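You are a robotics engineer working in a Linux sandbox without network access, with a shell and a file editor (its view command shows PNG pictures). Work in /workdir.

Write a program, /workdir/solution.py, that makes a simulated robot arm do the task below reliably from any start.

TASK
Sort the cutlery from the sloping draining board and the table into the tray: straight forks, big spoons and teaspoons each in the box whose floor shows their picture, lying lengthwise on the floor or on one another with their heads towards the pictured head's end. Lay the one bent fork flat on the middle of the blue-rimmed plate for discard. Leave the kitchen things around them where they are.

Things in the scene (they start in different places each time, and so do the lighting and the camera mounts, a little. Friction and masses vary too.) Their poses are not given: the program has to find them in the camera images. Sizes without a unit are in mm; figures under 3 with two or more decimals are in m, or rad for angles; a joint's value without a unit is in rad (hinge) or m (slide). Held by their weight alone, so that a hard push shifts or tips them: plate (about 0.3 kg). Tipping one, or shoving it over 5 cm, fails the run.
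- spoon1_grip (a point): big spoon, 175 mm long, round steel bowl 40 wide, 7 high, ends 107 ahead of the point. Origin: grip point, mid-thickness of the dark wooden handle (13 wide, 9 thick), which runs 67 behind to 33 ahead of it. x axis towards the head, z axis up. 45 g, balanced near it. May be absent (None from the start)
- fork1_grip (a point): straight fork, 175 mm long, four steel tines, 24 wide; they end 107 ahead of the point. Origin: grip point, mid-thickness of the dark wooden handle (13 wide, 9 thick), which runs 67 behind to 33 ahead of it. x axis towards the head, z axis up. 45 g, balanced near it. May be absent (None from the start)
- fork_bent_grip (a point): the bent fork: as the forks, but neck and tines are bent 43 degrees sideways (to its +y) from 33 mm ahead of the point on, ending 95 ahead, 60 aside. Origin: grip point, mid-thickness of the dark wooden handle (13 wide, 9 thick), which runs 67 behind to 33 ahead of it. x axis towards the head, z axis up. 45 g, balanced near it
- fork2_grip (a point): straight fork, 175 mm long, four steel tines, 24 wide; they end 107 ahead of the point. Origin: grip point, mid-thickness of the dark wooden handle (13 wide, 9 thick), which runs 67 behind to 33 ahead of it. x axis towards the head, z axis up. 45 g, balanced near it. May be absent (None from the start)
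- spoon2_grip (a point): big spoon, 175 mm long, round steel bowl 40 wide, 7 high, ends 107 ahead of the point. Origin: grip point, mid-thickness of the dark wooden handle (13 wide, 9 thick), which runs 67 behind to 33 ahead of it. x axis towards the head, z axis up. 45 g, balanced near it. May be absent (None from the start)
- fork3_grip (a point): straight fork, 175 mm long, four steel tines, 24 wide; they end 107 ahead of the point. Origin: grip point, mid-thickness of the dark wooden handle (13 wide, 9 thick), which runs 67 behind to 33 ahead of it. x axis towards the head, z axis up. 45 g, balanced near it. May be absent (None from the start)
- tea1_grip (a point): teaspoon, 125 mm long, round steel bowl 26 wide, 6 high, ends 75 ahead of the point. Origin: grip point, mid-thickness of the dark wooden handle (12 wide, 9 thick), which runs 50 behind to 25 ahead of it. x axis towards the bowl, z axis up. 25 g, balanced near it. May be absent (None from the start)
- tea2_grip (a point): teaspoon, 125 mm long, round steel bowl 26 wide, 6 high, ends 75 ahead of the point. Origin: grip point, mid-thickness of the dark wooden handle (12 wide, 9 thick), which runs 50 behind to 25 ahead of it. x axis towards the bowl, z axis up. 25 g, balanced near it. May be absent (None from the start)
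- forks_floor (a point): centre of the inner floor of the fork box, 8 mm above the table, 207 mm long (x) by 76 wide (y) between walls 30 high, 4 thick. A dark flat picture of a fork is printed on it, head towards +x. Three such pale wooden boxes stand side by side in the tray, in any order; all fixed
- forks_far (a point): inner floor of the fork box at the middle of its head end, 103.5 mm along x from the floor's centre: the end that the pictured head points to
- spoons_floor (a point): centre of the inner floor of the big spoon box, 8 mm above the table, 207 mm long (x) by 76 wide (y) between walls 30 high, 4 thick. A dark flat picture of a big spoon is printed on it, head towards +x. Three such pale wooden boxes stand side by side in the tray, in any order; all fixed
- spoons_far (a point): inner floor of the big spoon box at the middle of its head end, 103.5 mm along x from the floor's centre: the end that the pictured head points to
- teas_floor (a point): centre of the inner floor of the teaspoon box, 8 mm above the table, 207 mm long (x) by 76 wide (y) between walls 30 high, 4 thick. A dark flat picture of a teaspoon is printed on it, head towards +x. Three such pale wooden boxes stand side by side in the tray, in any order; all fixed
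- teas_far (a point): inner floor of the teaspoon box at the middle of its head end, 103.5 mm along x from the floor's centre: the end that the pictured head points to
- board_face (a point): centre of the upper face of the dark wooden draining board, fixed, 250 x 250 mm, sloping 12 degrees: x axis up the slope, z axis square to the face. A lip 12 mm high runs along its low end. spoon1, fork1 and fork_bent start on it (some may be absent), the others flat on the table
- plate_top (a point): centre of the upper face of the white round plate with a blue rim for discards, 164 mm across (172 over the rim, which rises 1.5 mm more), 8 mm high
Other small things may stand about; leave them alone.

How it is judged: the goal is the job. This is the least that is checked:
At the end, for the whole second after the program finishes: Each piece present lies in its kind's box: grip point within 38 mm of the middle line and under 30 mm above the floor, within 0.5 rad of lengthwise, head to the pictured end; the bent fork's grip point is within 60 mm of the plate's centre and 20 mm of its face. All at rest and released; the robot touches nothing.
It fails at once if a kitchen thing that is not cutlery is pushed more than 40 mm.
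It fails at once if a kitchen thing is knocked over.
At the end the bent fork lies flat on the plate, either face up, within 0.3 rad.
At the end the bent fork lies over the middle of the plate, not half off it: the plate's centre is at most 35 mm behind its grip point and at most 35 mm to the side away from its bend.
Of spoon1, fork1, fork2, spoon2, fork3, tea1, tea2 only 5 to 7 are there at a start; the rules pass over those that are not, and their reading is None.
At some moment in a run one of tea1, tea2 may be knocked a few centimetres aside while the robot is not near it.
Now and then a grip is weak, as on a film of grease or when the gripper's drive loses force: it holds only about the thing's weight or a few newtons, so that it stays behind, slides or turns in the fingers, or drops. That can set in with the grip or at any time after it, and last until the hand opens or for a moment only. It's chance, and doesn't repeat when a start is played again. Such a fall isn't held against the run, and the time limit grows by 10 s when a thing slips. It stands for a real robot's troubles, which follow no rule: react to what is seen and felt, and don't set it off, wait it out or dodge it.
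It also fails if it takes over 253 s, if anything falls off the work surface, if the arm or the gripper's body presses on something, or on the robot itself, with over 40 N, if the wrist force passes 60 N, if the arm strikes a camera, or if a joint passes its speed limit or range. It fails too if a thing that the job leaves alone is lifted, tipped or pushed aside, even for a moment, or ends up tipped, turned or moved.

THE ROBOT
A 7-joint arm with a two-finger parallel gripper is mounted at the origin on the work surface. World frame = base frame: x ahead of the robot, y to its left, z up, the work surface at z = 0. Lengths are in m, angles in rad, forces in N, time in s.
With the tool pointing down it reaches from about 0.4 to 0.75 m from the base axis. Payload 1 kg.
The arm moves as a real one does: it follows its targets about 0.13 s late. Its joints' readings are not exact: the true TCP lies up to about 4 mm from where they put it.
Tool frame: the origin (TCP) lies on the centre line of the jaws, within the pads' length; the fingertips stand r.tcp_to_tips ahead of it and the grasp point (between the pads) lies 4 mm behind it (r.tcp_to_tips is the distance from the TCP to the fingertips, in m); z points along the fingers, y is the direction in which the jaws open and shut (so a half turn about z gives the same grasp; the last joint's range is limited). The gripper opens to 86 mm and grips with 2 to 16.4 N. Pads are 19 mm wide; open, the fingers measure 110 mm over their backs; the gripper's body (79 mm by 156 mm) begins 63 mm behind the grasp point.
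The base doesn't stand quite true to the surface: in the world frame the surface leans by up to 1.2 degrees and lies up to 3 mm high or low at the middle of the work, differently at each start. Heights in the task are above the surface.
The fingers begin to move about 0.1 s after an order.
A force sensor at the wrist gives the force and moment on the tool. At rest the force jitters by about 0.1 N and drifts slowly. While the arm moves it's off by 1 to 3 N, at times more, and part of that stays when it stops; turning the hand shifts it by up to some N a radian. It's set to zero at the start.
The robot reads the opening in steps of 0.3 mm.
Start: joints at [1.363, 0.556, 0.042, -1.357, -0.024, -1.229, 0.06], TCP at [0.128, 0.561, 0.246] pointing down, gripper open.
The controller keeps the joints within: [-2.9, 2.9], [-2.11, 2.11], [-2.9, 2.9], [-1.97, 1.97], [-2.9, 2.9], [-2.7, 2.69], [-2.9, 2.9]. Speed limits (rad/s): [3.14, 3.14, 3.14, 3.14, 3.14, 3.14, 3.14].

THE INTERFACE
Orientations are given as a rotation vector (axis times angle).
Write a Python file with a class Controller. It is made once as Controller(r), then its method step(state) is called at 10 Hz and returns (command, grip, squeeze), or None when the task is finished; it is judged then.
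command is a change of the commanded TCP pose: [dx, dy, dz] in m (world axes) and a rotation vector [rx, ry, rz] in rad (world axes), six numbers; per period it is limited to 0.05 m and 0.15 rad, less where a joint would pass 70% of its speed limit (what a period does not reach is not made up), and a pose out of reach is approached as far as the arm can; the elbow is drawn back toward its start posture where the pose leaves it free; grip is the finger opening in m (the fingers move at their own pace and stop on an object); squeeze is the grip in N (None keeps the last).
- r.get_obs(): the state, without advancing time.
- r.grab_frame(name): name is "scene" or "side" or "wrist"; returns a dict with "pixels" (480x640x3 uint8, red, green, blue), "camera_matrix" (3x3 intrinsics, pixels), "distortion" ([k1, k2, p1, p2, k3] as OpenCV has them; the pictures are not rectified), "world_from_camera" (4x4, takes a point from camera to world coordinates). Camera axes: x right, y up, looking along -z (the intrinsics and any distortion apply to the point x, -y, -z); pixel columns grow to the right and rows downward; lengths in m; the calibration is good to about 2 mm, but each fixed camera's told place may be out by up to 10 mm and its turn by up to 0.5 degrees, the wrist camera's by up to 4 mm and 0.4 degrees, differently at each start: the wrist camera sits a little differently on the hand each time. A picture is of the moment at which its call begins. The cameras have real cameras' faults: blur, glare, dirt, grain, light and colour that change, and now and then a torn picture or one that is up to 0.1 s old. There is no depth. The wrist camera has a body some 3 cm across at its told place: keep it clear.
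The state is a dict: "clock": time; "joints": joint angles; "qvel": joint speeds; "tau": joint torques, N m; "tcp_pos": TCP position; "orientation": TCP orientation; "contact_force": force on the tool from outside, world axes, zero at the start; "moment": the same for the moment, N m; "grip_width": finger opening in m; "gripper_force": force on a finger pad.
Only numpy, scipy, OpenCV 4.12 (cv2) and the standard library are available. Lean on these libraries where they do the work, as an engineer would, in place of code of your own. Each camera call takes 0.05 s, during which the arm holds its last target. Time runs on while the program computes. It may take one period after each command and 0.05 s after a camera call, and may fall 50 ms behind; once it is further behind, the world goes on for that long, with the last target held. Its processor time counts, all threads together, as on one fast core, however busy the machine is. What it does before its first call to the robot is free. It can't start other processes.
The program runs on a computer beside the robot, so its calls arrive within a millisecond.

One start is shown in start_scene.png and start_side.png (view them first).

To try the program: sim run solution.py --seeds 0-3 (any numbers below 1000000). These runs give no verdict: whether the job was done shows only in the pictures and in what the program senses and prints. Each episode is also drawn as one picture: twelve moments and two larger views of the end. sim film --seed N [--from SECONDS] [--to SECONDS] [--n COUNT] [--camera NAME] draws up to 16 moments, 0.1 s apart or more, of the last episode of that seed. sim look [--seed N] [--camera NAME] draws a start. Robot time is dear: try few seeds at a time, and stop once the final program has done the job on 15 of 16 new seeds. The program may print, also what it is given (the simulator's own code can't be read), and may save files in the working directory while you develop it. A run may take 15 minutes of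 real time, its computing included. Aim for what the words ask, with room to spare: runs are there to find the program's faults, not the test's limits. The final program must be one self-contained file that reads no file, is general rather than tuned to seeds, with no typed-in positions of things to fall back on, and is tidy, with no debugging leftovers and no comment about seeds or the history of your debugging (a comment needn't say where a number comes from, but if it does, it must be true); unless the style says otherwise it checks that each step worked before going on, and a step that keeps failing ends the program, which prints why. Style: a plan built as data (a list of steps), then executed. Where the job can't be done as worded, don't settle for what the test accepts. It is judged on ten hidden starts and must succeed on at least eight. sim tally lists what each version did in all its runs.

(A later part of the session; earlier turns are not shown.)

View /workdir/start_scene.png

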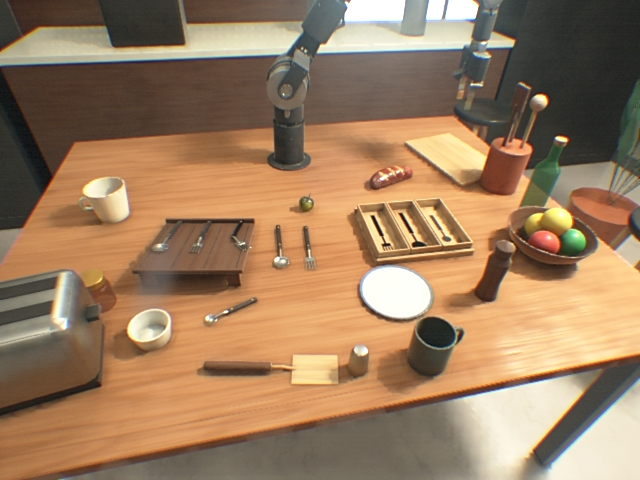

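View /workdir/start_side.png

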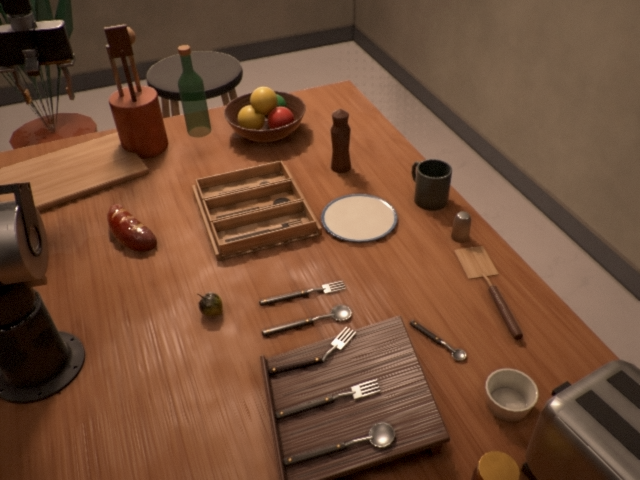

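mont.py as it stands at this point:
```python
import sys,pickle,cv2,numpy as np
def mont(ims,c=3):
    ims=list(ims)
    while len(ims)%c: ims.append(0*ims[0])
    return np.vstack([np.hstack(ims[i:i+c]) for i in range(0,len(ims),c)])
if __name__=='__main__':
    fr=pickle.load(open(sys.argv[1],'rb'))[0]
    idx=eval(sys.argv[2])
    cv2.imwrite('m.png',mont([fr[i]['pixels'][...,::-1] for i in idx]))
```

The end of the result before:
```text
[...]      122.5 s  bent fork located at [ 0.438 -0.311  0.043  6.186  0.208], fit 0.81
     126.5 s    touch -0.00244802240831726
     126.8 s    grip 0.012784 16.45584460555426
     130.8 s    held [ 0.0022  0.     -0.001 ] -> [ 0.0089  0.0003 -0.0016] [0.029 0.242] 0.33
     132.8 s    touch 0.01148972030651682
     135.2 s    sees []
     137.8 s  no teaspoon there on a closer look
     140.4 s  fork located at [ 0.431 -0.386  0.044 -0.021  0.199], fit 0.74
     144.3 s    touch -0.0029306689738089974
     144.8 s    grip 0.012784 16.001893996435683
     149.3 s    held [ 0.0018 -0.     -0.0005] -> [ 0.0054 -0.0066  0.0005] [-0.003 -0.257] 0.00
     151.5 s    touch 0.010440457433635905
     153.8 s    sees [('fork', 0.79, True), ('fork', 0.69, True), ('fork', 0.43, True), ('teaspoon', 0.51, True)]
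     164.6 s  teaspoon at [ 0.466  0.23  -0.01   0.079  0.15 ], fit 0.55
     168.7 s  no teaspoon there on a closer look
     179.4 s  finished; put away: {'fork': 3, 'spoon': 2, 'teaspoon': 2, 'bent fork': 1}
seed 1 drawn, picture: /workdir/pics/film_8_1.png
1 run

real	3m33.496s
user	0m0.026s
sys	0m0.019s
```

View /workdir/pics/film_8_1.png

```bash
cd /workdir; cat > ld.py <<'E'
import pickle,numpy as np,cv2,sys
from mont import mont
def load(tag):
    fr=[];log=[]
    with open(f'data/r_{tag}.stream','rb') as f:
        while 1:
            try:a,b=pickle.load(f)
            except EOFError:break
            fr+=a;log+=b
    return fr,log
def label(f):
    im=f['pixels'][...,::-1].copy(); cv2.putText(im,'%s %.1f'%(f['ctx'],f['st']['clock']),(5,20),0,.7,(255,255,255),2); return im
if __name__=='__main__':
    fr,log=load(sys.argv[1])
    sel=[f for f in fr if eval(sys.argv[2],dict(c=f['ctx'],t=f['st']['clock']))]
    m=mont([label(f) for f in sel],4); cv2.imwrite('m.png',cv2.resize(m,None,fx=.75,fy=.75,interpolation=cv2.INTER_AREA))
E
python3 ld.py 3d9f "c in ('carry','lay','inspect') or 154<t<165"
```

View /workdir/m.png

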